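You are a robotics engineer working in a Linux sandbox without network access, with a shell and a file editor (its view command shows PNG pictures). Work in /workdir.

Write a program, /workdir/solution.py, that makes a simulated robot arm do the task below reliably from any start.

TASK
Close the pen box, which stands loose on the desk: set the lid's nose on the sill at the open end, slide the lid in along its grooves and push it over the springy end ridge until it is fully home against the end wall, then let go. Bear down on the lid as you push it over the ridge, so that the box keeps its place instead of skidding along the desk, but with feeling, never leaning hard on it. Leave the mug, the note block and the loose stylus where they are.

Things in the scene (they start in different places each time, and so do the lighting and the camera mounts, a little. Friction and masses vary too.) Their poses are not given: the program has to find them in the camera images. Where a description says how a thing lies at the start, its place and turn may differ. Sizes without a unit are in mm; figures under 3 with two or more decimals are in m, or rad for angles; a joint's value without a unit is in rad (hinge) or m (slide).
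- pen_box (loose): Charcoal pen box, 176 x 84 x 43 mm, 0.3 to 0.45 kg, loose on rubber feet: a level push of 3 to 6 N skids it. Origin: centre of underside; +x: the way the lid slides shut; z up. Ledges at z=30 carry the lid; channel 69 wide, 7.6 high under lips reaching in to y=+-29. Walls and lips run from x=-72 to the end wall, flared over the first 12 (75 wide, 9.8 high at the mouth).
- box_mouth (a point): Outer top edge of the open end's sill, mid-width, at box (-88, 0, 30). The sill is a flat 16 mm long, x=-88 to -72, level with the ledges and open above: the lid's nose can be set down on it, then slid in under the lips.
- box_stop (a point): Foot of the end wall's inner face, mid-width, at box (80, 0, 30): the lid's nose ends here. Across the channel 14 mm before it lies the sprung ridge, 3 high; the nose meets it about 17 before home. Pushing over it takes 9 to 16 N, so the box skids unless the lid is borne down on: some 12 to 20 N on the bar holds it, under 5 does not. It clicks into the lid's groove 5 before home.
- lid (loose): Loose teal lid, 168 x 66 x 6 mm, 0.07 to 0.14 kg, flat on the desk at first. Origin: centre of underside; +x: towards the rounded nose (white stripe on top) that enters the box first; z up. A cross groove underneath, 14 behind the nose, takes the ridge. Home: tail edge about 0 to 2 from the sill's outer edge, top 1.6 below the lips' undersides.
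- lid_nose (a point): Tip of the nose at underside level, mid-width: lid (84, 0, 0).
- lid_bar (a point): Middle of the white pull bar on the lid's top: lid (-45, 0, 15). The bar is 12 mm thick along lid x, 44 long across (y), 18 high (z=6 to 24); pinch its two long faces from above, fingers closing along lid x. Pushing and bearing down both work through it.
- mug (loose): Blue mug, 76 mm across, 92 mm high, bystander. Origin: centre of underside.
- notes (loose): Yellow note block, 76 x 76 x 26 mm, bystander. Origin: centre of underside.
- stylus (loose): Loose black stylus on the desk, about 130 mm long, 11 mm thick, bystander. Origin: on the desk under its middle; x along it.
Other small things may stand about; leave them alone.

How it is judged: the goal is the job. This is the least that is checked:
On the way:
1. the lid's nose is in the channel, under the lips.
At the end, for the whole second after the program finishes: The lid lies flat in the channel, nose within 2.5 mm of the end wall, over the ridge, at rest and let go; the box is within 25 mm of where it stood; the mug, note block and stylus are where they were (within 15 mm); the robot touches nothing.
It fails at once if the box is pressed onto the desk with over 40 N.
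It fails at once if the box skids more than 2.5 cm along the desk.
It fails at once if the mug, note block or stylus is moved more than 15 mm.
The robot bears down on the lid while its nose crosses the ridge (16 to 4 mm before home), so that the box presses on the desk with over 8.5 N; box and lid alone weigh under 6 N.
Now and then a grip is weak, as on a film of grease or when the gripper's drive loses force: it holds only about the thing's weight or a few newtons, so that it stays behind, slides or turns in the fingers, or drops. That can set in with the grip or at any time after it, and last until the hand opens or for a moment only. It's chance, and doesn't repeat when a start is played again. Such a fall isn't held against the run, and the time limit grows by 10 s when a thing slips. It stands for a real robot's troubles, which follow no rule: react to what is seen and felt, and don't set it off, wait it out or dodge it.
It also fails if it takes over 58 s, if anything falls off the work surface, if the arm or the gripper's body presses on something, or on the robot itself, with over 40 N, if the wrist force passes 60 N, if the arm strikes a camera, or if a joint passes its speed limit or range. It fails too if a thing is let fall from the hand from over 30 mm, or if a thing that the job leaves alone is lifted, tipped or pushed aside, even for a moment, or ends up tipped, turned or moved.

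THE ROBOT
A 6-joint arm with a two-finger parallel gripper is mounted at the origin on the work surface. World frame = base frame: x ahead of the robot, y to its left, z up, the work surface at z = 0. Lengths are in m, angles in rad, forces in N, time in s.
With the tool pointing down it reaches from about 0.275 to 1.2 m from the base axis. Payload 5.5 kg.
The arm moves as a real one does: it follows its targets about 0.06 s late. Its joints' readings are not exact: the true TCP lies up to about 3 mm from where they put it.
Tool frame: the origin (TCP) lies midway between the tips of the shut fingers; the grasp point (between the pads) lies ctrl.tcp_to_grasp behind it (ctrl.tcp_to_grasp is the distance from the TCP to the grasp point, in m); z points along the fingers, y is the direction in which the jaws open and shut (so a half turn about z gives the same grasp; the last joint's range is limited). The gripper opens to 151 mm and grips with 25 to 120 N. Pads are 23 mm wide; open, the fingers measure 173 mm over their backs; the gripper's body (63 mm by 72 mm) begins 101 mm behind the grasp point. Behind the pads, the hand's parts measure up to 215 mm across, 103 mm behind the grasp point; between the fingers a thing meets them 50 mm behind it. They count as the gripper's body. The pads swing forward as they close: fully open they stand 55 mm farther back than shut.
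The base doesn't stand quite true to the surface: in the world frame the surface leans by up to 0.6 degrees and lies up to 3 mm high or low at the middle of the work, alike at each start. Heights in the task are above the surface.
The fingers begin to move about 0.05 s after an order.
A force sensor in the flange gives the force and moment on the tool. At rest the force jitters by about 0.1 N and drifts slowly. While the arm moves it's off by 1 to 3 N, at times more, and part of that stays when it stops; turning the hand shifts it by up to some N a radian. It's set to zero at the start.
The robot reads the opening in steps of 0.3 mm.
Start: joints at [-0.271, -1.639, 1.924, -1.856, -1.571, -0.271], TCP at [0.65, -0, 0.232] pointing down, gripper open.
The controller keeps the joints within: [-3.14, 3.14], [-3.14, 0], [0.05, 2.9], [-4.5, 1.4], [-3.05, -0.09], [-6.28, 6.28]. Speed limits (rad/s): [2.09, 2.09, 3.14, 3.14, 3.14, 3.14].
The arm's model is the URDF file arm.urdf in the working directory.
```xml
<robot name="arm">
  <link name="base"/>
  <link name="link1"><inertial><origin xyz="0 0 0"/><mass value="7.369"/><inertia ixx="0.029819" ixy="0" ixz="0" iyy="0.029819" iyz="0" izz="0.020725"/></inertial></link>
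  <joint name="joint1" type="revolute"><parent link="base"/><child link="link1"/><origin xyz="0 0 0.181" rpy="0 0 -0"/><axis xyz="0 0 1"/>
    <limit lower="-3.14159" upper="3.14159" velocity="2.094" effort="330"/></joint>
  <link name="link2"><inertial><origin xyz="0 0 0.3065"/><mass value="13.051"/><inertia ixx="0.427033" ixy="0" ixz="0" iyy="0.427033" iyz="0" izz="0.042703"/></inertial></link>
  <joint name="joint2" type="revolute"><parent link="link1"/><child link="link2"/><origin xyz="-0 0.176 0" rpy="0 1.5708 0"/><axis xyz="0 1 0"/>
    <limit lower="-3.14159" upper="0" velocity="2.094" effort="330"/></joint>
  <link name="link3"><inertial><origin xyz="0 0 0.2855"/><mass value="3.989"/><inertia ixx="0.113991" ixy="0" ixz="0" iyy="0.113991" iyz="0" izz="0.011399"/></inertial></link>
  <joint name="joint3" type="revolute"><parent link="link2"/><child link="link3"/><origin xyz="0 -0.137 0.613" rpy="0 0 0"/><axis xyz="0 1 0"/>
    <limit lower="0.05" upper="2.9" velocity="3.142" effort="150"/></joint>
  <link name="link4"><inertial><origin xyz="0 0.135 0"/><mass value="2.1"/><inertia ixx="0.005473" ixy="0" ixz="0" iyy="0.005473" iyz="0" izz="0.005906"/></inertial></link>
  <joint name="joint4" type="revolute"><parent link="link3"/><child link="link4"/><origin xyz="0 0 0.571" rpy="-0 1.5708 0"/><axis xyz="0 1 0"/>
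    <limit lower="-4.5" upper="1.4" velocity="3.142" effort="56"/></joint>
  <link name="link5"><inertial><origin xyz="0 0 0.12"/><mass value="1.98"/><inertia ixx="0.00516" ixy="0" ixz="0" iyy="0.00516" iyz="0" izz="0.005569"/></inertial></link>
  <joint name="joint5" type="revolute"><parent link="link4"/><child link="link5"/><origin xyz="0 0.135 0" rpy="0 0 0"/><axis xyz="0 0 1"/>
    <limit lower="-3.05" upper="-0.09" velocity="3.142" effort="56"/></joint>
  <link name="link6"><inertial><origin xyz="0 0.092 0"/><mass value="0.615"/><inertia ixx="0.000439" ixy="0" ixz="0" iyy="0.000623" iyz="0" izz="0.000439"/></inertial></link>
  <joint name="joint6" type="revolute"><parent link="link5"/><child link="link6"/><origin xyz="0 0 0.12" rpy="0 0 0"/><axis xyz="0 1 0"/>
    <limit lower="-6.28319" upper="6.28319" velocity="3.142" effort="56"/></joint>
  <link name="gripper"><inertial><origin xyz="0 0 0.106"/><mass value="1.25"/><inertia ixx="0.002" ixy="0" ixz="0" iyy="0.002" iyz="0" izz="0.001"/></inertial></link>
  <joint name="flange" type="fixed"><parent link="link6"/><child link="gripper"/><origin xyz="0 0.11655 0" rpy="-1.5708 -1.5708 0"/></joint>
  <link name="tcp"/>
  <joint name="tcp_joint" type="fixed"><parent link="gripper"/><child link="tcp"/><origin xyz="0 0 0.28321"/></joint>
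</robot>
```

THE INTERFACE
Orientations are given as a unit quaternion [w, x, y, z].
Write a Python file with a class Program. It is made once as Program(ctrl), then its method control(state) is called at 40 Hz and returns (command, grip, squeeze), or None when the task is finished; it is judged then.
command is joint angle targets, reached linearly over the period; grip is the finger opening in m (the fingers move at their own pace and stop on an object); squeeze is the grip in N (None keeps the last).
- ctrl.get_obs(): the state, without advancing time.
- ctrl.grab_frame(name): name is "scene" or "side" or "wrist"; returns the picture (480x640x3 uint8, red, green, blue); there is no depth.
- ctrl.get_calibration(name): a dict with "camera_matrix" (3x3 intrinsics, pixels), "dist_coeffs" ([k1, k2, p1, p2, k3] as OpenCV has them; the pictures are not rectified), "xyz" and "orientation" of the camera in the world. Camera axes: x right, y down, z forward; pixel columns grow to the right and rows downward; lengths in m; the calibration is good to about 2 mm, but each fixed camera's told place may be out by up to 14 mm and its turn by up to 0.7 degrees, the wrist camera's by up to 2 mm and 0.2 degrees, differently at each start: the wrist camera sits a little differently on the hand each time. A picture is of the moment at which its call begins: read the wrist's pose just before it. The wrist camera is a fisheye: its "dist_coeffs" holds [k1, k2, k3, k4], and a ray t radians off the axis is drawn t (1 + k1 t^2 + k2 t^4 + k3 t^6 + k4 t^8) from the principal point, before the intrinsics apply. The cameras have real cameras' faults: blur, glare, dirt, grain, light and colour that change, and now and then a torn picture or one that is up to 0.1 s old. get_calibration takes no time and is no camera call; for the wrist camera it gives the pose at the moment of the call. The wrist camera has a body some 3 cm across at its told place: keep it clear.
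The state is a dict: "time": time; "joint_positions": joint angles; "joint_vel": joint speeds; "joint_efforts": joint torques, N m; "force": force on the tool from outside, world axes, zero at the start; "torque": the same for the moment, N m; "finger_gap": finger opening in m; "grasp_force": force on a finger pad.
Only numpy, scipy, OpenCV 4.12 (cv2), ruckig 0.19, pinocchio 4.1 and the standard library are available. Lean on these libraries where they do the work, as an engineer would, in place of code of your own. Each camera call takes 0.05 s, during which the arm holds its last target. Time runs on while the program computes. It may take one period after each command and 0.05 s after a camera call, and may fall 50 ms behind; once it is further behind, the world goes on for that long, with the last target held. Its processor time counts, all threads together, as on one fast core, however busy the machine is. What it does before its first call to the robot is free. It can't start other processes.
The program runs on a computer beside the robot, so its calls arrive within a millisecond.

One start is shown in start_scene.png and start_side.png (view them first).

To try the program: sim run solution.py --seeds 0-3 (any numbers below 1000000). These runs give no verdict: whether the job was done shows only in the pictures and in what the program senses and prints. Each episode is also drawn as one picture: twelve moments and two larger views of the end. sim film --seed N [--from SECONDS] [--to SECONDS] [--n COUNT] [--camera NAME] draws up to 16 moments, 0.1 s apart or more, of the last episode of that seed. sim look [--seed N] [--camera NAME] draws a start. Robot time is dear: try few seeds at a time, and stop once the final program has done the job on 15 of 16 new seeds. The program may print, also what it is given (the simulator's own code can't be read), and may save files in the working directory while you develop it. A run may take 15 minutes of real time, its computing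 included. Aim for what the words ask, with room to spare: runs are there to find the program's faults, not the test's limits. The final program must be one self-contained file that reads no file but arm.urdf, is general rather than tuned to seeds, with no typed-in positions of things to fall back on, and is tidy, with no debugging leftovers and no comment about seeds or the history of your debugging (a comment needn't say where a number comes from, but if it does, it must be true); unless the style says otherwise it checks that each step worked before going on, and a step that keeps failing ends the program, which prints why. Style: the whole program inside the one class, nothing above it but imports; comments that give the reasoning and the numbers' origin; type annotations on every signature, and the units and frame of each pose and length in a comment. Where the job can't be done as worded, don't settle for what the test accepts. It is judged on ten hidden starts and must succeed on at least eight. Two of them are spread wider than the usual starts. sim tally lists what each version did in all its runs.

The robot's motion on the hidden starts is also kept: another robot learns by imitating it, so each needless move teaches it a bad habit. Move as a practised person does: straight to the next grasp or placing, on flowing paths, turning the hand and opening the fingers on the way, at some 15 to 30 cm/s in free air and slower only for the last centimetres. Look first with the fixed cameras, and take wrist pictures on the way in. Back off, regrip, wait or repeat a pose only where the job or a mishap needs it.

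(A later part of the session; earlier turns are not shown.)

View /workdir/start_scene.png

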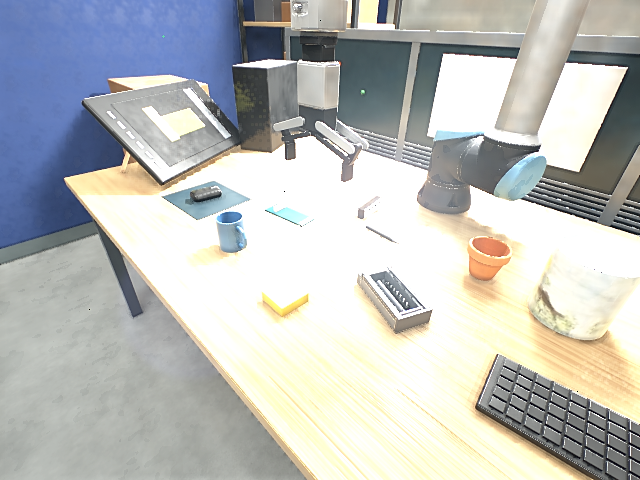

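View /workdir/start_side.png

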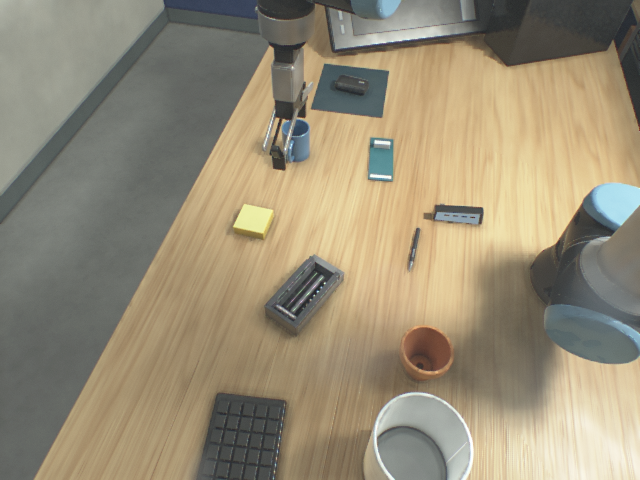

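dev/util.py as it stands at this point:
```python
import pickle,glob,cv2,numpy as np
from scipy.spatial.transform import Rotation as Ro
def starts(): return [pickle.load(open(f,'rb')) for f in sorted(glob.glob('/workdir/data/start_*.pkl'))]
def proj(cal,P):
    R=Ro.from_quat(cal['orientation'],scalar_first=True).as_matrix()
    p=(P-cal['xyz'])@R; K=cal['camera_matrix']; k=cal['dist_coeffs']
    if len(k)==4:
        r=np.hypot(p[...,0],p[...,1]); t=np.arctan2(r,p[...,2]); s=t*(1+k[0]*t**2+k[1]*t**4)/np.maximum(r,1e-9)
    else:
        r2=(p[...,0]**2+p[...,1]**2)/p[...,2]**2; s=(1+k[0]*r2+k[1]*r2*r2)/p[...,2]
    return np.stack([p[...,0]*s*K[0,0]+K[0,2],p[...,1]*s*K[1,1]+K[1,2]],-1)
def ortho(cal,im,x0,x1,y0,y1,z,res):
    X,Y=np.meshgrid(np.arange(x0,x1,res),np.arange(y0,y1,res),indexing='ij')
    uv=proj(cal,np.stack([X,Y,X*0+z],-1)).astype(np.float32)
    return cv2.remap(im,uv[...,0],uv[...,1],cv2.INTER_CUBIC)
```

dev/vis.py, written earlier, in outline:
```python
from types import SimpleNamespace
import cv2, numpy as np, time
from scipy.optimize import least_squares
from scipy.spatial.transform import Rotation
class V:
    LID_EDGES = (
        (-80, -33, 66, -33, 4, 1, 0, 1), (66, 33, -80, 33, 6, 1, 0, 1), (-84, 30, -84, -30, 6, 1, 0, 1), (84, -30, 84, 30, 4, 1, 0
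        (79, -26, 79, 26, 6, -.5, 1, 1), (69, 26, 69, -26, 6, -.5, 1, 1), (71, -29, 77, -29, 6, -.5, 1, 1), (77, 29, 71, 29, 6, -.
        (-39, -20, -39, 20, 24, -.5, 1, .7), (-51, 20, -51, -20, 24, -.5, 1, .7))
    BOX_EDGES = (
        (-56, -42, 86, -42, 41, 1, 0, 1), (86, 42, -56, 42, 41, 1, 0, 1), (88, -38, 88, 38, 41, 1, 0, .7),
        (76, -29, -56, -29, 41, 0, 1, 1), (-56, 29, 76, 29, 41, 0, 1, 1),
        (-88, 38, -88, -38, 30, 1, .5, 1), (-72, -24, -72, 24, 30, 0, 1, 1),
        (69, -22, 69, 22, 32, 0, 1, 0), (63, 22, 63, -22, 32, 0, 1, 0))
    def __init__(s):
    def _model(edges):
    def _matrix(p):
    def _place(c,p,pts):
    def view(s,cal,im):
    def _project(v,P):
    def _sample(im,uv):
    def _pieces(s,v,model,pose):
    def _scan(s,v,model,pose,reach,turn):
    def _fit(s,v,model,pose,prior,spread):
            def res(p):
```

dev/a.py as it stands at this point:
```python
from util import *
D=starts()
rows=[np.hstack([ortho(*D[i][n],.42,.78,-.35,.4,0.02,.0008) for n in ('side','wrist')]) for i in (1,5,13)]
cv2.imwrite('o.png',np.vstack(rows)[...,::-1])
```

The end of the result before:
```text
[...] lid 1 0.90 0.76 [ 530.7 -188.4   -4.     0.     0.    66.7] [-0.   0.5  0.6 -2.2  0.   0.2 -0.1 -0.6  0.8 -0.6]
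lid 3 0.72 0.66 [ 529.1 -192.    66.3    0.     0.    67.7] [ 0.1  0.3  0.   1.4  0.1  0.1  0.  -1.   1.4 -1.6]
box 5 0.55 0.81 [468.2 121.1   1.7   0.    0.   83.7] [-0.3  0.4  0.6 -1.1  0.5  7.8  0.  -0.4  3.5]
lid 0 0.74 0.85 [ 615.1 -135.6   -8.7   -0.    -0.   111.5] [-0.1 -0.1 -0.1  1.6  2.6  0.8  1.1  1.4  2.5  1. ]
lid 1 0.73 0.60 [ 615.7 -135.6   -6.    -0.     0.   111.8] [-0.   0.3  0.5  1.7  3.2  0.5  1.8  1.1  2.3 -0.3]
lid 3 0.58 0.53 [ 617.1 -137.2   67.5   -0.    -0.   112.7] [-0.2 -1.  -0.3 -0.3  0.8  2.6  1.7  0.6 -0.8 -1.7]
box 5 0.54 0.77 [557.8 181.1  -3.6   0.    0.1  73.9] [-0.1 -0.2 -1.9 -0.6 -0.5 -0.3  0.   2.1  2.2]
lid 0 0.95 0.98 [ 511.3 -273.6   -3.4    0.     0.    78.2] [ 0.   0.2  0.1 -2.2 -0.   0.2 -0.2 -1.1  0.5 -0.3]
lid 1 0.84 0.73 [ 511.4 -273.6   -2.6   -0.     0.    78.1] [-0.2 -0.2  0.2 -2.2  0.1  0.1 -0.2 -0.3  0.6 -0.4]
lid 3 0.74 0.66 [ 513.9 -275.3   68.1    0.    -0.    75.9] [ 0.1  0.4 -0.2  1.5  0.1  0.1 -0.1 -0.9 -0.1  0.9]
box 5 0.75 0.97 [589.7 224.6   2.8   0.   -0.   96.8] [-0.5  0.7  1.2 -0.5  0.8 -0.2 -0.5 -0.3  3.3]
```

```bash
cd /workdir/dev; cat > t4.py <<'E'
from util import *; from vis import *
np.set_printoptions(precision=2,suppress=True,linewidth=200)
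S=V(); D=starts(); out=[]
for n in ('side','scene'):
  row=[]
  for kind,m,z in (('lid',S.lid_model,.006),('box',S.box_model,.041)):
    acc=0; R=[]
    for d in D:
        v=S.view(*d[n]); p=S._search(v,m)[0][1]; p,q=S._fit(v,m,p,p,np.array([.01,.01,.0001,.001,.001,.1])); r,w,_=S.dbg
        mid,dd,nn=S._pieces(v,m,p); e=m.ends; t=e[:,1]-e[:,0]; t/=np.linalg.norm(t,axis=1)[:,None]; inw=np.c_[-t[:,1],t[:,0],0*t[:,0]]
        sc=((S._project(v,S._place(p,e.mean(1)+inw*.001))-S._project(v,S._place(p,e.mean(1))))*nn).sum(1)
        R.append([np.median((r/sc)[m.ids==k]) for k in np.unique(m.ids)])
        X,Y=np.meshgrid(np.arange(-.1,.1,.00025),np.arange(.06,-.06,-.00025))
        acc=acc+S._sample(d[n][1].astype(np.float32),S._project(v,S._place(p,np.dstack([X,Y,X*0+z]))))/16
    print(n,kind,'outward mm',np.median(R,0))
    acc=np.clip(acc,0,255).astype(np.uint8)
    for x in range(0,800,40): acc[235:245,x]=(255,0,0)
    for y in range(0,480,40): acc[y,395:405]=(255,0,0)
    row.append(acc)
  out.append(np.hstack(row))
cv2.imwrite('o.png',np.vstack(out)[...,::-1])
E
python3 t4.py
```

View /workdir/dev/o.png

```text
side lid outward mm [-0.16 -0.26 -0.13 -0.47 -0.05  0.99 -0.78 -0.69  2.77 -0.8 ]
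side box outward mm [-0.06 -0.17 -1.34 -0.22  0.28 -0.56  0.07 -0.82 -0.03]
scene lid outward mm [-0.26 -0.37 -2.07 -6.67 -0.22  1.73  0.27 -0.57  3.58 -1.33]
scene box outward mm [ 0.78  1.78 -0.59 -0.19 -0.31 -0.21  0.29 -1.9   0.69]
```

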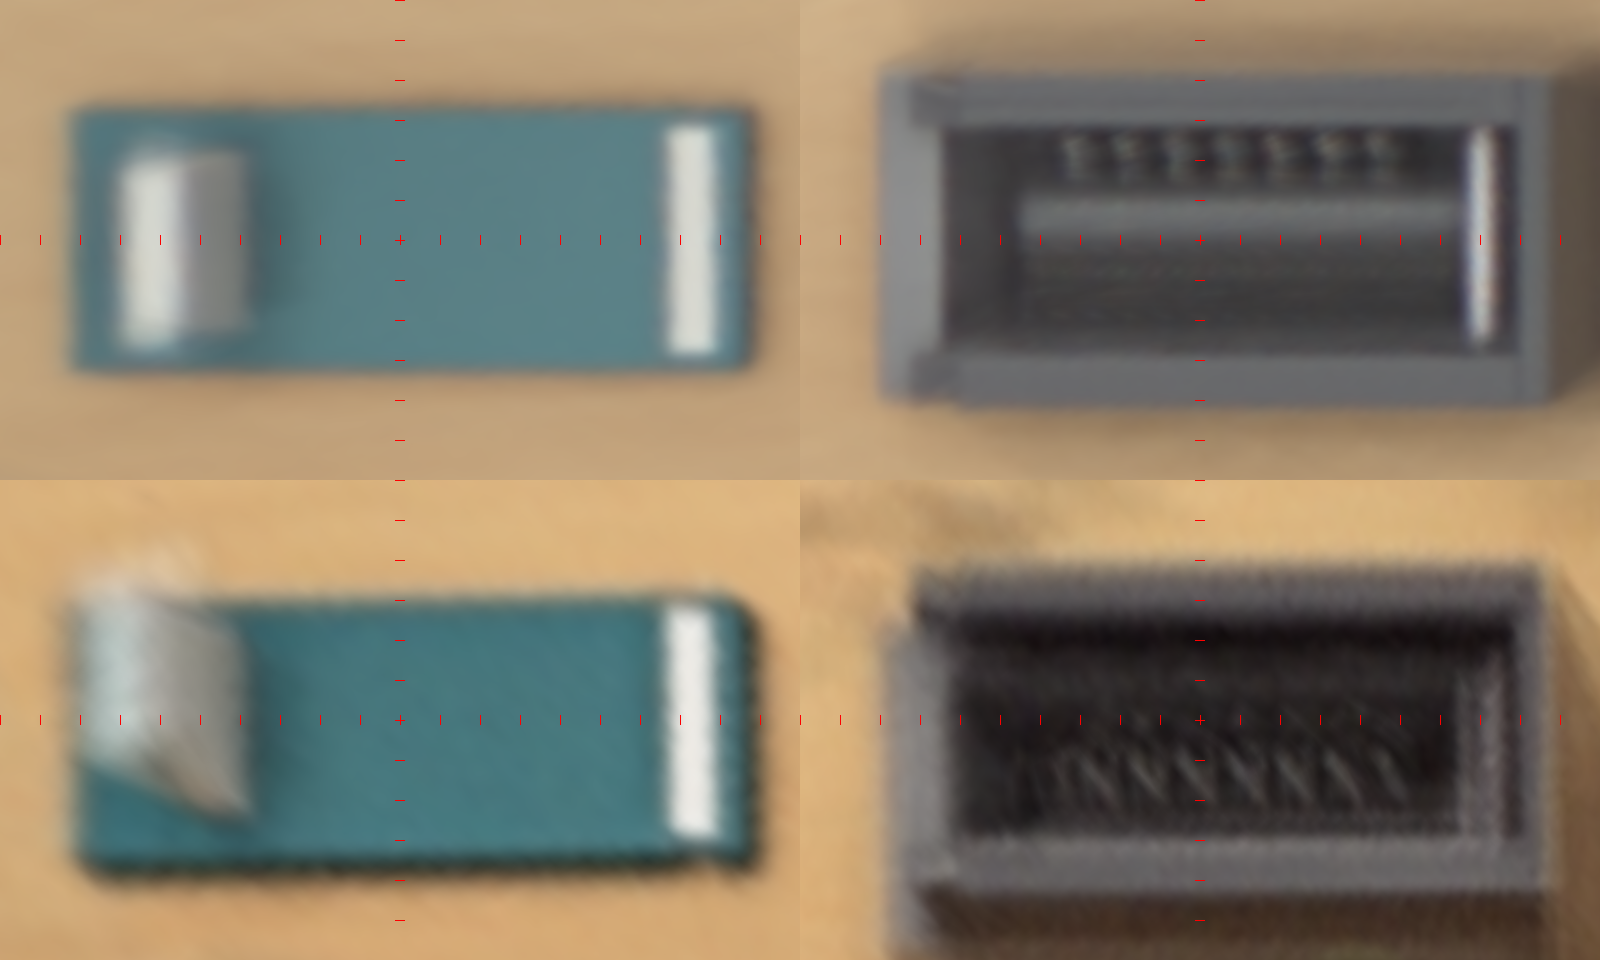

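```bash
cd /workdir; cat > solution.py <<'E'
from collections.abc import Callable, Iterator, Sequence
from types import SimpleNamespace
from typing import Any

import cv2
import numpy as np
import pinocchio as pin
import ruckig
from scipy.interpolate import BSpline
from scipy.spatial.transform import Rotation


class Program:
    """Closes the pen box: pick the lid by its bar, set its nose on the sill, slide it home.

    Units are m, rad, N and s unless a comment says mm or px. A "pose" is the vector
    [x, y, z, roll, pitch, yaw], in the world frame unless said otherwise. The "hand" frame has
    its origin at the TCP, x along the jaws' travel and z up the fingers, so it is parallel to
    the lid's frame while the lid is held. Steps are generators that yield once a control period.
    """

    class Mishap(Exception):
        """A step did not work; the job is taken up again from what the cameras then show."""

    class Slip(Mishap):
        """The lid has moved in the fingers or left them."""

    DT = 0.025  # s, the control period
    TRIES = 4
    TOOL_IN_HAND = np.array([[0.0, -1, 0], [-1, 0, 0], [0, 0, -1]])  # the tool's axes, hand frame

    # Geometry from the task's description, m.
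    NOSE = np.array([0.084, 0.0, 0.0])  # lid frame
    BAR_X, LID_TOP = -0.045, 0.006  # lid frame
    SILL_Z, LIPS_X, STOP_X = 0.030, -0.072, 0.080  # box frame
    LANDING_X = -0.081  # box frame: the nose is set down just short of the sill's middle

    # The shut fingertips stand 4 mm above the lid's top: clear of it despite the errors in
    # height, with 14 of the bar's 18 mm between the pads. m, lid frame.
    TIP_Z = LID_TOP + 0.004
    OPENING = 0.036  # m: 12 mm of play each side of the bar
    SQUEEZE = 70.0  # N
    GAP_ON_BAR = (0.004, 0.012)  # m: the squeezed 12 mm bar reads about 7.5 mm

    RESTING = 3.0  # N downward: keeps the lid on the ledges while it slides
    BEARING = 17.0  # N downward over the ridge: the task asks for 12 to 20

    # Edges to look for: x0, y0, x1, y1, z (mm, the thing's frame), then how strongly the left of
    # the edge is (a) less orange and (b) brighter than its right, and its weight in the fine fit.
    # The stripe's place and the rim's height were measured in pictures; the rest is from the task.
    # The box's lower edges are left out because its walls mirror the desk. Nose and ridge are too
    # fine for the blurred wrist camera to place, and serve only to tell which end is which.
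    LID_EDGES = (
        (-80, -33, 66, -33, 4, 1, 0, 1), (66, 33, -80, 33, 6, 1, 0, 1),  # sides
        (-84, 30, -84, -30, 6, 1, 0, 1), (84, -30, 84, 30, 4, 1, 0, 0),  # tail, nose
        (78, -26, 78, 26, 6, -0.5, 1, 1), (68, 26, 68, -26, 6, -0.5, 1, 1),  # stripe
        (70, -28, 76, -28, 6, -0.5, 1, 1), (76, 28, 70, 28, 6, -0.5, 1, 1),  # stripe's ends
        (-39, -20, -39, 20, 24, -0.5, 1, 0.7), (-51, 20, -51, -20, 24, -0.5, 1, 0.7),  # bar
    )
    BOX_EDGES = (
        (-56, -42, 86, -42, 41, 1, 0, 1), (86, 42, -56, 42, 41, 1, 0, 1),  # rim
        (88, -38, 88, 38, 41, 1, 0, 0.7),  # end wall
        (76, -29, -56, -29, 41, 0, 1, 1), (-56, 29, 76, 29, 41, 0, 1, 1),  # lips
        (-88, 38, -88, -38, 30, 1, 0.5, 1), (-72, -24, -72, 24, 30, 0, 1, 1),  # sill
        (69, -22, 69, 22, 32, 0, 1, 0), (63, 22, 63, -22, 32, 0, 1, 0),  # ridge
    )
    # Standard deviation of a pose on the desk as the fixed cameras give it (m, rad): their place
    # is out by up to 14 mm and 0.7 degrees; the desk by 3 mm in height and 0.6 degrees in lean.
    DESK_SPREAD = np.array([0.012, 0.012, 0.003, 0.004, 0.004, 0.03])
    CELL = 0.005  # m, the side of a cell in top views of the desk

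    def __init__(self, ctrl: Any) -> None:
        cv2.setNumThreads(1)
        self.ctrl = ctrl
        self.arm = pin.buildModelFromUrdf("arm.urdf")
        self.arm_data = self.arm.createData()
        self.tcp = self.arm.getFrameId("tcp")
        self.to_linear = ((np.arange(256) / 255) ** 2.2).astype(np.float32)  # undoes the gamma
        # World x, y (m) of the top views' cells: the arm's reach ahead of it.
        self.grid = np.dstack(np.meshgrid(0.1 + self.CELL * np.arange(200),
                                          -0.7 + self.CELL * np.arange(280), indexing="ij"))
        self.lid = self._thing(self.LID_EDGES)
        self.box = self._thing(self.BOX_EDGES)
        self.held: np.ndarray | None = None  # the lid's pose in the hand frame while it is held
        self.tall = np.zeros((0, 2))  # world x, y (m) of whatever else stands taller than the box
        self.joints: np.ndarray | None = None  # rad, the last command
        self.hand = np.zeros(6)  # the hand's commanded pose
        self.rate = np.zeros(6)  # its change per s
        self.tare = np.zeros(3)  # N, world axes: the force reading with nothing touched
        self.opening = self.OPENING
        self.steps = self._job()

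    def control(self, state: dict[str, Any]) -> tuple[np.ndarray, float, float] | None:
        self.state = state
        if self.joints is None:
            self.joints = np.array(state["joint_positions"])
            self.hand = self._hand_now()
        before = self.hand.copy()
        try:
            next(self.steps)
        except StopIteration:
            return None
        self.rate = (self.hand - before) / self.DT
        self.joints = self._solve_joints(self.hand)
        return self.joints, self.opening, self.SQUEEZE

    # ------------------------------------------------------------------ the job

    def _job(self) -> Iterator[None]:
        trouble: Program.Mishap | None = None
        for _ in range(self.TRIES):
            try:
                if trouble is not None:
                    yield from self._recover(trouble)
                if self.box.pose is None or self.lid.pose is None:
                    self._survey()
                if self.held is None:
                    yield from self._pick()
                if not self._in_channel(self._lid_now()):
                    yield from self._carry()
                    yield from self._set_on_sill()
                yield from self._slide_home()
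                yield from self._let_go()
                self._check_shut()
                print("The box is closed.")
                return
            except self.Mishap as mishap:
                trouble = mishap
                print(f"{self.state['time']:.1f} s: {mishap}")
        yield from self._halt()
        print(f"Giving up after {self.TRIES} tries: {trouble}")

    def _survey(self) -> None:
        """Finds lid and box with the fixed cameras."""
        views = [self._look(name) for name in ("side", "scene")]
        for name, thing in (("lid", self.lid), ("box", self.box)):
            if thing.pose is None:
                thing.pose = self._find(views, thing)
                thing.cov = np.diag(self.DESK_SPREAD ** 2)
            if thing.pose is None:
                raise self.Mishap(f"the {name} is not to be seen")

    def _pick(self) -> Iterator[None]:
        """Comes down on the bar in one curve, taking wrist pictures on the way, and pinches it."""
        def grasp() -> np.ndarray:
            return self._near(self._compose(self.lid.pose, [self.BAR_X, 0, self.TIP_Z, 0, 0, 0]))

        seen: list[bool] = []

        def look() -> None:
            seen.append(self._track(self._look("wrist"), self.lid))

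        self.opening = self.OPENING
        goal = grasp()
        height = min(0.13, self.hand[2] - goal[2])  # m: the curve passes over anything mug-high
        way = [(self.hand + self._raised(goal, self.hand[2] - goal[2] - 0.2 * height)) / 2,
               self._raised(goal, height), self._raised(goal, height / 2)]
        yield from self._glide(way, grasp, looks={0.13: look, 0.06: look, 0.025: look},
                               watch=lambda left: self._watch_descent(left, any(seen)))
        self.opening = 0.0
        self.tare = self.state["force"].copy()
        for _ in range(40):
            # The pads swing forward as they close; give way should they reach the lid's top.
            self.hand[2] += 2e-5 * max(self._force()[2] - 4.0, 0.0)
            yield
            if self.state["grasp_force"] > 0.8 * self.SQUEEZE:
                break
        # The pads centre the bar and square the lid; height and side offset stay as they were.
        self.held = self._relative(self.hand, self.lid.pose) * [0, 1, 1, 0, 0, 0]
        self.held[0] = -self.BAR_X
        self.held_cov = np.diag(np.array([0.0015, 0.002, 0.002, 0.004, 0.004, 0.003]) ** 2)
        self.gap = self.state["finger_gap"]
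        if not self.GAP_ON_BAR[0] < self.gap < self.GAP_ON_BAR[1]:
            self.held = None
            raise self.Mishap(f"the fingers closed to {1000 * self.gap:.1f} mm, not on the bar")

    def _watch_descent(self, left: float, seen: bool) -> None:
        """Guards the way down to the bar; left is the path still to go, m."""
        if left < 0.022 and not seen:
            raise self.Mishap("the wrist camera does not find the lid where it was expected")
        if self._force()[2] > 8.0:
            raise self.Mishap("the fingers touched something on the way down")

    def _carry(self) -> Iterator[None]:
        """Takes the lid in a low arc to just above the sill, nose first, so the box stays in view."""
        def over_sill() -> np.ndarray:
            return self._hand_for(self.LANDING_X, self.SILL_Z + 0.006)

        seen: list[bool] = []

        def look() -> None:
            view = self._look("wrist")
            self._check_hold(view)
            seen.append(self._track(view, self.box))

        def watch(left: float) -> None:
            self._check_gap()
            if left < 0.012 and not any(seen):
                raise self.Mishap("the wrist camera does not find the box where it was expected")

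        goal = over_sill()
        run = np.clip(-self._relative(goal, self.hand)[0], 0.06, 0.2)  # m along the box's axis
        level = 0.052  # m, box frame: the lid's underside clears the 43 mm box
        way = [self._raised(self.hand, level),
               self._hand_for(self.LANDING_X - 0.5 * run, level + 0.004),
               self._hand_for(self.LANDING_X - 0.025, level),
               self._hand_for(self.LANDING_X, level - 0.004)]
        yield from self._glide(way, over_sill, end_speed=0.015, watch=watch,
                               looks={-0.025: lambda: self._check_hold(self._look("wrist")),
                                      0.085: look, 0.045: look, 0.018: look})

    def _set_on_sill(self) -> Iterator[None]:
        """Lowers the nose until it is felt on the sill, which also gives the box's true height."""
        self.tare = self.state["force"].copy()
        while self._force()[2] < 2.0:
            self._check_gap()
            if self._nose_in_box()[2] < self.SILL_Z - 0.007:
                raise self.Mishap("the nose missed the sill")
            self.hand[2] -= 0.012 * self.DT
            self.tare += 0.15 * self._force()
            yield
        # Box height and position are correlated along the camera's rays, so this mends both.
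        felt = self.box.pose.copy()
        felt[2] += self._nose_in_box()[2] - self.SILL_Z
        self.box.pose, self.box.cov = self._fuse(
            self.box.pose, self.box.cov, felt, np.diag([1, 1, 0.0003 ** 2, 1, 1, 1]))

    def _slide_home(self) -> Iterator[None]:
        """Slides the lid along the box's axis while the downward force is servoed."""
        speed = 0.0
        while True:
            self._check_gap()
            nose = self._nose_in_box()
            force = self._force() @ self._matrix(self.box.pose)[:3, :3]  # N, box axes
            push = -force[0]
            left = self.STOP_X - nose[0]
            wanted = np.interp(left, [0.002, 0.006, 0.026, 0.055, 0.115, 0.140],
                               [0.008, 0.02, 0.025, 0.08, 0.08, 0.025])
            speed += np.clip(wanted - speed, -0.25 * self.DT, 0.15 * self.DT)
            bear = np.interp(left, [0.022, 0.038], [self.BEARING, self.RESTING])
            if left < -0.004:
                break
            aim = self._relative(self.box.pose, self._lid_now(self.hand))
            step = np.zeros(6)
            step[0] = speed * self.DT
            step[1] = np.clip(-0.3 * aim[1], -0.0003, 0.0003)
            step[2] = np.clip(8e-6 * (force[2] - bear), -0.0003, 0.0003)
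            self.hand[:3] += self._matrix(self.box.pose)[:3, :3] @ step[:3]
            yield

    def _let_go(self) -> Iterator[None]:
        """Takes the load off, opens the fingers and lifts them clear."""
        self.lid.pose, self.held = self._lid_now(), None
        self.opening = self.OPENING
        while self.state["finger_gap"] < 0.018:
            yield
        top = self._raised(self.hand, 0.06)
        yield from self._glide([], lambda: top)

    def _check_shut(self) -> None:
        self._look("wrist")

    def _recover(self, trouble: Exception) -> Iterator[None]:
        yield from self._halt()
        raise trouble

    def _check_gap(self) -> None:
        gap = self.state["finger_gap"]
        if abs(gap - self.gap) > 0.003:
            raise self.Slip(f"the finger gap went from {1000 * self.gap:.1f} to {1000 * gap:.1f} mm")

    def _check_hold(self, view: SimpleNamespace) -> None:
        """Measures the lid's pose in the hand."""
        spread = np.array([0.002, 0.005, 0.006, 0.04, 0.04, 0.004])
        pose, cov, quality = self._fit(view, self.lid, self._lid_now(view.hand), spread)
        turn = np.kron(np.diag([1, 0]), self._matrix(view.hand)[:3, :3].T) + np.diag([0, 0, 0, 1, 1, 1])
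        self.held, self.held_cov = self._fuse(self.held, self.held_cov,
                                              self._relative(view.hand, pose), turn @ cov @ turn.T)

    # ------------------------------------------------------------------ where things are

    def _lid_now(self, hand: np.ndarray | None = None) -> np.ndarray:
        """The lid's pose: where the hand (by default as the joints read) holds it, or where it lies."""
        if self.held is None:
            return self.lid.pose
        return self._compose(self._hand_now() if hand is None else hand, self.held)

    def _nose_in_box(self) -> np.ndarray:
        """The nose's position, m, box frame."""
        return self._place(self._relative(self.box.pose, self._lid_now()), self.NOSE)

    def _in_channel(self, lid: np.ndarray) -> bool:
        """Whether a lid at this pose has its nose under the lips, past their flare."""
        pose = self._relative(self.box.pose, lid)
        x, y, z = self._place(pose, self.NOSE)
        return bool(x > self.LIPS_X + 0.012 and abs(y) < 0.006 and abs(z - self.SILL_Z) < 0.006
                    and abs(pose[5]) < 0.1)

    def _hand_for(self, nose_x: float, nose_z: float) -> np.ndarray:
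        """The hand's pose that holds the lid square to the box, nose at (x, 0, z), m, box frame."""
        lid = self._compose(self.box.pose, [nose_x - self.NOSE[0], 0, nose_z, 0, 0, 0])
        return self._near(self._compose(lid, self._relative(self.held, np.zeros(6))))

    def _force(self) -> np.ndarray:
        """The force on the hand from what it touches, N, world axes."""
        return self.state["force"] - self.tare

    # ------------------------------------------------------------------ motion

    def _glide(self, way: Sequence[np.ndarray], goal: Callable[[], np.ndarray],
               end_speed: float = 0.0, looks: dict[float, Callable[[], None]] | None = None,
               watch: Callable[[float], None] | None = None) -> Iterator[None]:
        """Moves the hand on a spline that the poses in way shape, to the pose goal().

        goal() may change as pictures come in; the path bends smoothly to follow. looks maps a
        place on the path (m still to go; if negative, m gone) to a picture to take there.
        watch is called each period with the m still to go. end_speed is in m/s.
        """
        planned = goal()
        points = np.array([self.hand, *way, planned])
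        degree = min(3, len(points) - 1)
        knots = np.r_[np.zeros(degree), np.linspace(0, 1, len(points) - degree + 1), np.ones(degree)]
        spline, u = BSpline(knots, points, degree), np.linspace(0, 1, 200)
        # A turn counts as the travel it gives a point 0.2 m from the hand's axis.
        strides = np.diff(spline(u), axis=0) * [1, 1, 1, 0.2, 0.2, 0.2]
        gone = np.r_[0, np.cumsum(np.linalg.norm(strides, axis=1))]
        timing = self._timing(gone[-1], end_speed)
        due = sorted((((gone[-1] - at) if at > 0 else -at, look) for at, look in (looks or {}).items()),
                     key=lambda item: item[0])
        bend, clock, looking = np.zeros((3, 6)), 0.0, False
        while clock < timing.duration:
            # A picture stalls the target for two periods. Taking a double step before and after
            # it keeps the arm, which lags by more than that, moving evenly.
            double = looking
            if looking:
                due.pop(0)[1]()
            looking = bool(due) and not looking and timing.at_time(clock + self.DT)[0][0] >= due[0][0]
            for _ in range(2 if double or looking else 1):
                clock += self.DT
                for i, source in enumerate((goal() - planned, bend[0], bend[1])):
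                    bend[i] += 0.35 * (source - bend[i])  # three lags in a row: no jump in speed
            along = timing.at_time(min(clock, timing.duration))[0][0]
            self.hand = spline(np.interp(along, gone, u)) + bend[2]
            if watch is not None:
                watch(gone[-1] - along)
            yield

    @staticmethod
    def _timing(length: float, end_speed: float) -> ruckig.Trajectory:
        """A jerk-limited run over length (m) from rest to end_speed (m/s), braking gently."""
        run = ruckig.InputParameter(1)
        run.target_position, run.target_velocity = [length], [end_speed]
        run.max_velocity, run.max_jerk = [0.26], [2.5]
        run.max_acceleration, run.min_acceleration = [0.6], [-0.25]
        timing = ruckig.Trajectory(1)
        ruckig.Ruckig(1).calculate(run, timing)
        return timing

    def _halt(self) -> Iterator[None]:
        """Brakes the hand at 1.5 m/s^2."""
        rate = self.rate.copy()
        periods = int(np.linalg.norm(rate[:3]) / 1.5 / self.DT) + 1
        for share in np.linspace(1, 0, periods + 1)[1:]:
            self.hand = self.hand + share * rate * self.DT
            yield

    def _hand_now(self) -> np.ndarray:
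        """The hand's pose as the joints read."""
        pin.framesForwardKinematics(self.arm, self.arm_data, np.asarray(self.state["joint_positions"]))
        tool = self.arm_data.oMf[self.tcp]
        return np.r_[tool.translation, pin.rpy.matrixToRpy(tool.rotation @ self.TOOL_IN_HAND.T)]

    def _solve_joints(self, hand: np.ndarray) -> np.ndarray:
        """Joint angles (rad) for a hand pose, by Newton steps from the last command."""
        joints = self.joints.copy()
        rotation = self._matrix(hand)[:3, :3] @ self.TOOL_IN_HAND
        for _ in range(3):
            jacobian = pin.computeFrameJacobian(self.arm, self.arm_data, joints, self.tcp,
                                                pin.LOCAL_WORLD_ALIGNED)
            tool = pin.updateFramePlacement(self.arm, self.arm_data, self.tcp)
            error = np.r_[hand[:3] - tool.translation, pin.log3(rotation @ tool.rotation.T)]
            joints += np.linalg.solve(jacobian, error)
        stride = 0.8 * self.arm.velocityLimit * self.DT
        joints = np.clip(joints, self.joints - stride, self.joints + stride)
        return np.clip(joints, self.arm.lowerPositionLimit + 0.02, self.arm.upperPositionLimit - 0.02)

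    # ------------------------------------------------------------------ vision

    @staticmethod
    def _thing(edges: Sequence[Sequence[float]]) -> SimpleNamespace:
        """Cuts a thing's edges into pieces of up to 14 mm (ends in m, the thing's frame)."""
        ends, edge_of = [], []
        for index, (x0, y0, x1, y1, z, *_) in enumerate(edges):
            count = int(np.ceil(np.hypot(x1 - x0, y1 - y0) / 14))
            points = np.linspace((x0, y0, z), (x1, y1, z), count + 1) / 1000
            ends += zip(points[:-1], points[1:])
            edge_of += [index] * count
        table = np.array(edges, np.float32)[edge_of]
        return SimpleNamespace(ends=np.array(ends), edge_of=np.array(edge_of), cue=table[:, 5:7],
                               weight=table[:, 7], pose=None, cov=None)

    def _look(self, name: str) -> SimpleNamespace:
        """Takes a picture and prepares it for the edge finders."""
        calibration = self.ctrl.get_calibration(name)
        rgb = self.ctrl.grab_frame(name)
        rotation = Rotation.from_quat(calibration["orientation"], scalar_first=True).as_matrix()
        # Two cues on log colours, so that exposure drops out: "less orange than wood", which
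        # shadows leave alone, and brightness. A clear edge changes them by about 1 a pixel.
        logs = cv2.log(cv2.GaussianBlur(rgb, (0, 0), 1.0).astype(np.float32) + 10)
        cues = cv2.transform(logs, np.array([[-25, 12.5, 12.5], [3.3, 6.7, 6.7]]))
        view = SimpleNamespace(
            matrix=calibration["camera_matrix"], distortion=calibration["dist_coeffs"],
            xyz=calibration["xyz"], rotation=rotation, fisheye=name == "wrist", cues=cues,
            light=cv2.LUT(rgb, self.to_linear), hidden=np.zeros(rgb.shape[:2], np.uint8),
            hand=self._hand_now(), velocity=np.zeros(3))
        if view.fisheye:
            jacobian = pin.computeFrameJacobian(self.arm, self.arm_data, self.joints, self.tcp,
                                                pin.LOCAL_WORLD_ALIGNED)
            view.velocity = jacobian[:3] @ self.state["joint_vel"]  # m/s, world axes
            # The fingers and their links hide part of the picture (m, hand frame).
            half = self.state["finger_gap"] / 2
            self._hide(view, view.hand, (-half - 0.014, half + 0.014), (-0.012, 0.05), (0, 0.04))
            self._hide(view, view.hand, (-half - 0.040, half + 0.040), (-0.018, 0.05), (0.05, 0.12))
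        return view

    def _hide(self, view: SimpleNamespace, pose: np.ndarray, *bounds: tuple[float, float]) -> None:
        """Marks what a block hides; bounds are its x, y and z ranges, m, in the frame at pose."""
        corners = np.stack(np.meshgrid(*bounds), -1).reshape(-1, 3)
        pixels = self._project(view, self._place(pose, corners))
        cv2.fillConvexPoly(view.hidden, cv2.convexHull(np.rint(pixels).astype(np.int32)), 1)

    @staticmethod
    def _project(view: SimpleNamespace, points: np.ndarray) -> np.ndarray:
        """Pixels of world points (m)."""
        local = ((points - view.xyz) @ view.rotation).reshape(-1, 1, 3)
        local[..., 2] = np.maximum(local[..., 2], 1e-3)
        project = cv2.fisheye.projectPoints if view.fisheye else cv2.projectPoints
        pixels = project(local, np.zeros(3), np.zeros(3), view.matrix, view.distortion)[0]
        return pixels.reshape(*points.shape[:-1], 2)

    @staticmethod
    def _sample(image: np.ndarray, pixels: np.ndarray) -> np.ndarray:
        """The image's channels at an array of pixels."""
        flat = pixels.reshape(len(pixels), -1, 2).astype(np.float32)
        values = cv2.remap(image, flat, None, cv2.INTER_LINEAR, borderMode=cv2.BORDER_REPLICATE)
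        return values.reshape(*pixels.shape[:-1], -1)

    def _top_view(self, view: SimpleNamespace, z: float) -> np.ndarray:
        """The cues over self.grid, for what lies at world height z (m)."""
        coarse = cv2.resize(self.grid, None, fx=0.25, fy=0.25)
        pixels = self._project(view, np.dstack([coarse, np.full(coarse.shape[:2], z)]))
        return cv2.GaussianBlur(self._sample(view.cues, cv2.resize(pixels, None, fx=4, fy=4)), (0, 0), 0.8)

    def _pieces(self, view: SimpleNamespace, thing: SimpleNamespace,
                pose: np.ndarray) -> tuple[np.ndarray, np.ndarray, np.ndarray]:
        """Middle, span and unit normal (to the edge's left) of each edge piece, px."""
        pixels = self._project(view, self._place(pose, thing.ends))
        span = pixels[:, 1] - pixels[:, 0]
        normal = np.c_[span[:, 1], -span[:, 0]] / (np.linalg.norm(span, axis=1)[:, None] + 1e-9)
        return pixels.mean(1), span, normal

    def _find(self, views: Sequence[SimpleNamespace], thing: SimpleNamespace) -> np.ndarray | None:
        """The pose of a thing lying on the desk, from the fixed cameras' pictures."""
        found = []
        for view in views:
            for candidate in self._search(view, thing):
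                # Either way round, and in every picture: each camera may be out by some 20 mm.
                for yaw in (0, np.pi):
                    found.append([self._scan(other, thing, candidate + [0, 0, 0, 0, 0, yaw],
                                             0.01 if other is view else 0.03, 0.07) for other in views])
                    if max(score for score, _ in found[-1]) < 0.5:
                        break
            if max(min(score for score, _ in each) for each in found) > 0.75:
                break
        best = max(found, key=lambda each: sum(score ** 3 for score, _ in each))
        poses = [pose for score, pose in best if score > 0.66]  # other things score up to about 0.65
        return np.mean(poses, axis=0) if poses else None

    def _search(self, view: SimpleNamespace, thing: SimpleNamespace) -> list[np.ndarray]:
        """The three poses on the desk at which the edges of a thing's top match best."""
        z = np.median(thing.ends[..., 2])
        along_x, along_y = np.gradient(self._top_view(view, z), axis=(0, 1))
        rim = 22  # cells: more than half the diagonal of box or lid
        rows, columns = np.array(self.grid.shape[:2]) - 2 * rim
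        yaws = np.radians(np.arange(0, 360, 7.5))
        scores = np.zeros((len(yaws), rows, columns), np.float32)
        edges = [thing.edge_of == k for k in np.unique(thing.edge_of[abs(thing.ends[:, 0, 2] - z) < 0.004])]
        for score, yaw in zip(scores, yaws):
            ends = self._place([0, 0, 0, 0, 0, yaw], thing.ends)[..., :2]
            for edge in edges:
                span = ends[edge][0, 1] - ends[edge][0, 0]
                span /= np.linalg.norm(span)
                across = cv2.addWeighted(along_x, -span[1], along_y, span[0], 0)
                match = np.tanh(cv2.transform(across, thing.cue[edge][:1] / 2))
                for i, j in np.rint(ends[edge].mean(1) / self.CELL).astype(int) + rim:
                    score += match[i:i + rows, j:j + columns]
        best, poses = scores.max(0), []
        for _ in range(3):
            j, i = cv2.minMaxLoc(best)[3]
            poses.append(np.r_[self.grid[i + rim, j + rim], 0, 0, 0, yaws[scores[:, i, j].argmax()]])
            cv2.circle(best, (j, i), 8, -1, -1)
        return poses

    def _scan(self, view: SimpleNamespace, thing: SimpleNamespace, pose: np.ndarray,
              reach: float, turn: float) -> tuple[float, np.ndarray]:
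        """The best match (up to 1) and its pose within reach (m, level) and turn (rad) of pose."""
        offsets = np.arange(-reach, reach + 1e-6, 0.0025)
        shifts = np.dstack(np.meshgrid(offsets, offsets)).reshape(-1, 2)
        middle = self._pieces(view, thing, pose)[0]
        slopes = [(self._pieces(view, thing, pose + 0.01 * axis)[0] - middle) / 0.01 for axis in np.eye(6)[:2]]
        moved = np.tensordot(shifts, slopes, 1).astype(np.float32)
        visible = self._sample(view.hidden, middle)[:, 0] == 0
        best = (-1.0, pose)
        for yaw in np.arange(-turn, turn + 1e-6, 0.035):
            turned = pose + [0, 0, 0, 0, 0, yaw]
            middle, _, normal = (part.astype(np.float32) for part in self._pieces(view, thing, turned))
            pixels = moved + middle
            step = (self._sample(view.cues, pixels + normal) - self._sample(view.cues, pixels - normal)) * thing.cue
            scores = np.tanh((step[..., 0] + step[..., 1]) / 2) @ visible / max(visible.sum(), 1)
            if scores.max() > best[0]:
                best = (scores.max(), turned + np.r_[shifts[scores.argmax()], 0, 0, 0, 0])
        return best

    def _fit(self, view: SimpleNamespace, thing: SimpleNamespace, start: np.ndarray,
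             spread: np.ndarray) -> tuple[np.ndarray, np.ndarray, float]:
        """Fits a thing's edges to a fraction of a pixel, from a pose good to spread (m, rad).

        Returns the pose, its covariance and the share of the visible edges that was matched.
        """
        across, along = np.arange(-8, 8.1, 0.5), np.linspace(-0.4, 0.4, 9)  # px; share of a piece
        outline, rows, pose = thing.cue[:, 0] > 0, np.arange(len(thing.ends)), start.copy()
        for window in (4.0, 2.5, 2.0):  # px
            middle, span, normal = self._pieces(view, thing, pose)
            pixels = (middle[:, None, None] + across[:, None, None] * normal[:, None, None]
                      + along[:, None] * span[:, None, None])
            profile = self._sample(view.light, pixels).mean(2)
            # Outlines are measured in a mix of linear colours that is zero on wood, lit or shaded;
            # inner edges in blue, in which lid and wood are about equally dark.
            cool = profile[..., 1:].mean(2)
            wood = np.median(cool[outline, 0] / (profile[outline, 0, 0] + 1e-4))
            signal = np.where(outline[:, None], cool - wood * profile[..., 0], profile[..., 2])
            rise = cv2.GaussianBlur(np.gradient(signal, axis=1), (9, 1), 1.4)
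            peak = (rise[:, 1:-1] >= rise[:, :-2]) & (rise[:, 1:-1] > rise[:, 2:]) & (rise[:, 1:-1] > 0)
            k = 1 + (peak * np.sqrt(abs(rise[:, 1:-1])) * np.exp(-0.5 * (across[1:-1] / window) ** 2)).argmax(1)
            before, top, after = rise[rows, k - 1], rise[rows, k], rise[rows, k + 1]
            offset = across[k] + 0.25 * np.clip((after - before) / (2 * top - before - after + 1e-9), -1, 1)
            visible = thing.weight * (self._sample(view.hidden, middle)[:, 0] == 0)
            weight = visible * peak[rows, k - 1] * np.clip(top / (cool[rows, k] + 0.003) / 0.015, 0, 1)
            slopes = np.transpose([((self._pieces(view, thing, pose + 1e-4 * axis)[0] - middle) * normal).sum(1)
                                   for axis in np.eye(6)]) / 1e-4
            step = np.zeros(6)
            for _ in range(6):  # reweighted least squares, so that stray edges lose their pull
                pull = weight ** 2 / (1 + ((offset - slopes @ step) / (0.5 * window)) ** 2)
                information = slopes.T * pull @ slopes + np.diag(spread ** -2.0)
                step = np.linalg.solve(information, slopes.T @ (pull * offset) + (start - pose) / spread ** 2)
            pose += step
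        matched = weight[abs(offset - slopes @ step) < 1.5].sum() / max(visible.sum(), 1)
        # Neighbouring pieces share their errors, hence the factor.
        return pose, 2 * np.linalg.inv(information), float(matched)

    def _track(self, view: SimpleNamespace, thing: SimpleNamespace) -> bool:
        """Refines the pose of a thing at rest from a wrist picture; False if it was not made out."""
        if self.held is not None:
            self._hide(view, self._lid_now(view.hand), (-0.087, 0.087), (-0.035, 0.035), (0, self.LID_TOP))
        # A picture may be up to 0.1 s old, which misplaces the thing along the camera's travel.
        blur = np.r_[0.05 * view.velocity, 0, 0, 0]
        doubt = np.sqrt(np.diag(thing.cov))
        reach = 0.0025 * np.ceil(min(2.5 * doubt[:2].max() + 2 * np.linalg.norm(blur[:2]), 0.035) / 0.0025)
        start = self._scan(view, thing, thing.pose, reach, 0.07 if doubt[5] > 0.02 else 0.0)[1]
        spread = np.r_[0.01, 0.01, 0.01, doubt[3:5], 0.05]
        pose, cov, matched = self._fit(view, thing, start, spread)
        if matched < 0.5:
            return False
        thing.pose, thing.cov = self._fuse(thing.pose, thing.cov, pose, cov + np.outer(blur, blur))
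        return True

    # ------------------------------------------------------------------ pose arithmetic

    @staticmethod
    def _fuse(pose: np.ndarray, cov: np.ndarray, seen: np.ndarray,
              seen_cov: np.ndarray) -> tuple[np.ndarray, np.ndarray]:
        """Kalman update of a pose and its covariance by a measurement in the same frame."""
        gain = cov @ np.linalg.inv(cov + seen_cov)
        return pose + gain @ (seen - pose), cov - gain @ cov

    @staticmethod
    def _matrix(pose: Sequence[float]) -> np.ndarray:
        matrix = np.eye(4)
        matrix[:3, :3], matrix[:3, 3] = pin.rpy.rpyToMatrix(*map(float, pose[3:])), pose[:3]
        return matrix

    @staticmethod
    def _pose(matrix: np.ndarray) -> np.ndarray:
        return np.r_[matrix[:3, 3], pin.rpy.matrixToRpy(matrix[:3, :3])]

    def _compose(self, frame: Sequence[float], pose: Sequence[float]) -> np.ndarray:
        """A pose given in frame, expressed in frame's parent."""
        return self._pose(self._matrix(frame) @ self._matrix(pose))

    def _relative(self, frame: np.ndarray, pose: np.ndarray) -> np.ndarray:
        """A pose given in frame's parent, expressed in frame."""
        return self._pose(np.linalg.solve(self._matrix(frame), self._matrix(pose)))

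    def _place(self, frame: Sequence[float], points: np.ndarray) -> np.ndarray:
        """Points (m) given in frame, expressed in frame's parent."""
        matrix = self._matrix(frame)
        return points @ matrix[:3, :3].T + matrix[:3, 3]

    def _near(self, pose: np.ndarray) -> np.ndarray:
        """The same pose with its yaw within half a turn of the hand's."""
        return np.r_[pose[:5], self.hand[5] + (pose[5] - self.hand[5] + np.pi) % (2 * np.pi) - np.pi]

    @staticmethod
    def _raised(pose: np.ndarray, height: float) -> np.ndarray:
        """The pose moved up by height, m."""
        return pose + [0, 0, height, 0, 0, 0]
E
cat > dev/tail.py <<'E'

import pickle, time as _t
Base = Program
class Program(Base):
    def __init__(s, c):
        s.rec=[]; s.pics=[]; s.marks=[]
        class C:
            def get_calibration(_,n): s._cal=c.get_calibration(n); return s._cal
            def grab_frame(_,n):
                im=c.grab_frame(n); s.pics.append(dict(name=n,cal=s._cal,im=im,st=s.state,held=None if s.held is None else s.held.copy(),lid=s.lid.pose,box=s.box.pose,fits=[])); return im
        super().__init__(C()); s.id=_t.time_ns()
        np.set_printoptions(precision=1,suppress=True,linewidth=200)
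    def _fit(s,v,th,start,spread):
        r=super()._fit(v,th,start,spread); U=np.array([1e3]*3+[57.3]*3); k='lid' if th is s.lid else 'box'
        s.pics[-1]['fits'].append((k,r[0],r[2]))
        p=s._relative(v.hand,r[0]) if k=='lid' and s.held is not None else r[0]
        if VERB: print('  %.2f'%s.state['time'],k,p*U,'q %.2f'%r[2],'sd',np.sqrt(np.diag(r[1]))*U,'v',v.velocity*1e3)
        return r
    def control(s,st):
        r=super().control(st)
        g=s.steps; names=[]
        while g is not None and getattr(g,'gi_code',None): names.append(g.gi_code.co_name); g=g.gi_yieldfrom
        ph=names[1] if len(names)>1 else ''
        if VERB and (not s.marks or s.marks[-1]!=ph) and s.box.pose is not None and s.lid.pose is not None:
            U=np.array([1e3]*3+[57.3]*3); print('%.2f'%st['time'],ph,'lid',s.lid.pose*U,'box',s.box.pose*U,'held',None if s.held is None else s.held*U,'nose',s._nose_in_box()*1e3)
        s.marks.append(ph)
        ok=s.box.pose is not None and s.lid.pose is not None
        R=s._matrix(s.hand)[:3,:3]
        s.rec.append(np.r_[st['time'],s.hand,s._hand_now(),s._nose_in_box() if ok else np.zeros(3),s._force()@R,st['torque']@R,st['finger_gap'],st['grasp_force']])
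        if r is None or st['time']>56: pickle.dump((np.array(s.rec),s.marks,s.pics),open('data/run_%d.pkl'%s.id,'wb'))
        return r
VERB=True
E
cat > dev/go.sh <<'E'
#!/bin/bash
cd /workdir; mkdir -p data/old; mv data/run_* data/old/ 2>/dev/null
cat solution.py dev/tail.py $2 > dev/dbg.py; sim run dev/dbg.py --seeds $1
E
chmod +x dev/go.sh; dev/go.sh 0-1
```

```text
seed 0: ran (3.29 s, 0.42 s of it while the program computed)
  peaks (forces smoothed over 0.04 s; joint_speed as a share of its limit): {'wrist_N': 9.84, 'joint_speed': 0.26}
  printed:
    0.00 _pick lid [ 611.3 -127.5    0.     0.     0.   111.5] box [553.8 182.5   0.    0.    0.  434. ] held None nose [-215.5  -89.6    0. ]
      1.64 lid [ 614.6 -135.5   -9.4   -0.    -0.   111.6] q 0.78 sd [0.9 0.7 3.  0.3 0.3 0.6] v [ -10.1 -137.7 -225.8]
    1.7 s: the fingers touched something on the way down
    1.74 _recover lid [ 615.1 -130.3   -0.5   -0.    -0.   111.6] box [553.8 182.5   0.    0.    0.  434. ] held None nose [-217.2  -94.    -0.5]
    1.9 s: the fingers touched something on the way down
    1.9 s: the fingers touched something on the way down
    2.0 s: the fingers touched something on the way down
    1.97 _halt lid [ 615.1 -130.3   -0.5   -0.    -0.   111.6] box [553.8 182.5   0.    0.    0.  434. ] held None nose [-217.2  -94.    -0.5]
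    Giving up after 4 tries: the fingers touched something on the way down
    1.99  lid [ 615.1 -130.3   -0.5   -0.    -0.   111.6] box [553.8 182.5   0.    0.    0.  434. ] held None nose [-217.2  -94.    -0.5]
seed 1: ran (3.63 s, 0.23 s of it while the program computed)
  peaks (forces smoothed over 0.04 s; joint_speed as a share of its limit): {'wrist_N': 10.3, 'joint_speed': 0.21}
  printed:
    0.00 _pick lid [ 522.5 -273.7    0.     0.     0.    78. ] box [593.8 227.5   0.    0.    0.  455.5] held None nose [-412.    93.7    0. ]
      1.98 lid [ 510.9 -273.9   -1.8    0.     0.    77.8] q 1.00 sd [0.9 0.6 2.6 0.3 0.3 0.6] v [ -78.9 -195.4 -178.6]
    2.1 s: the fingers touched something on the way down
    2.08 _recover lid [ 511.7 -272.1   -0.     0.     0.    77.8] box [593.8 227.5   0.    0.    0.  455.5] held None nose [-409.4  104.    -0. ]
    2.2 s: the fingers touched something on the way down
    2.3 s: the fingers touched something on the way down
    2.3 s: the fingers touched something on the way down
    2.30 _halt lid [ 511.7 -272.1   -0.     0.     0.    77.8] box [593.8 227.5   0.    0.    0.  455.5] held None nose [-409.4  104.    -0. ]
    Giving up after 4 tries: the fingers touched something on the way down
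    2.33  lid [ 511.7 -272.1   -0.     0.     0.    77.8] box [593.8 227.5   0.    0.    0.  455.5] held None nose [-409.4  104.    -0. ]
seed 0 drawn, picture: /workdir/pics/film_21_0.png
seed 1 drawn, picture: /workdir/pics/film_21_1.png
2 run
```

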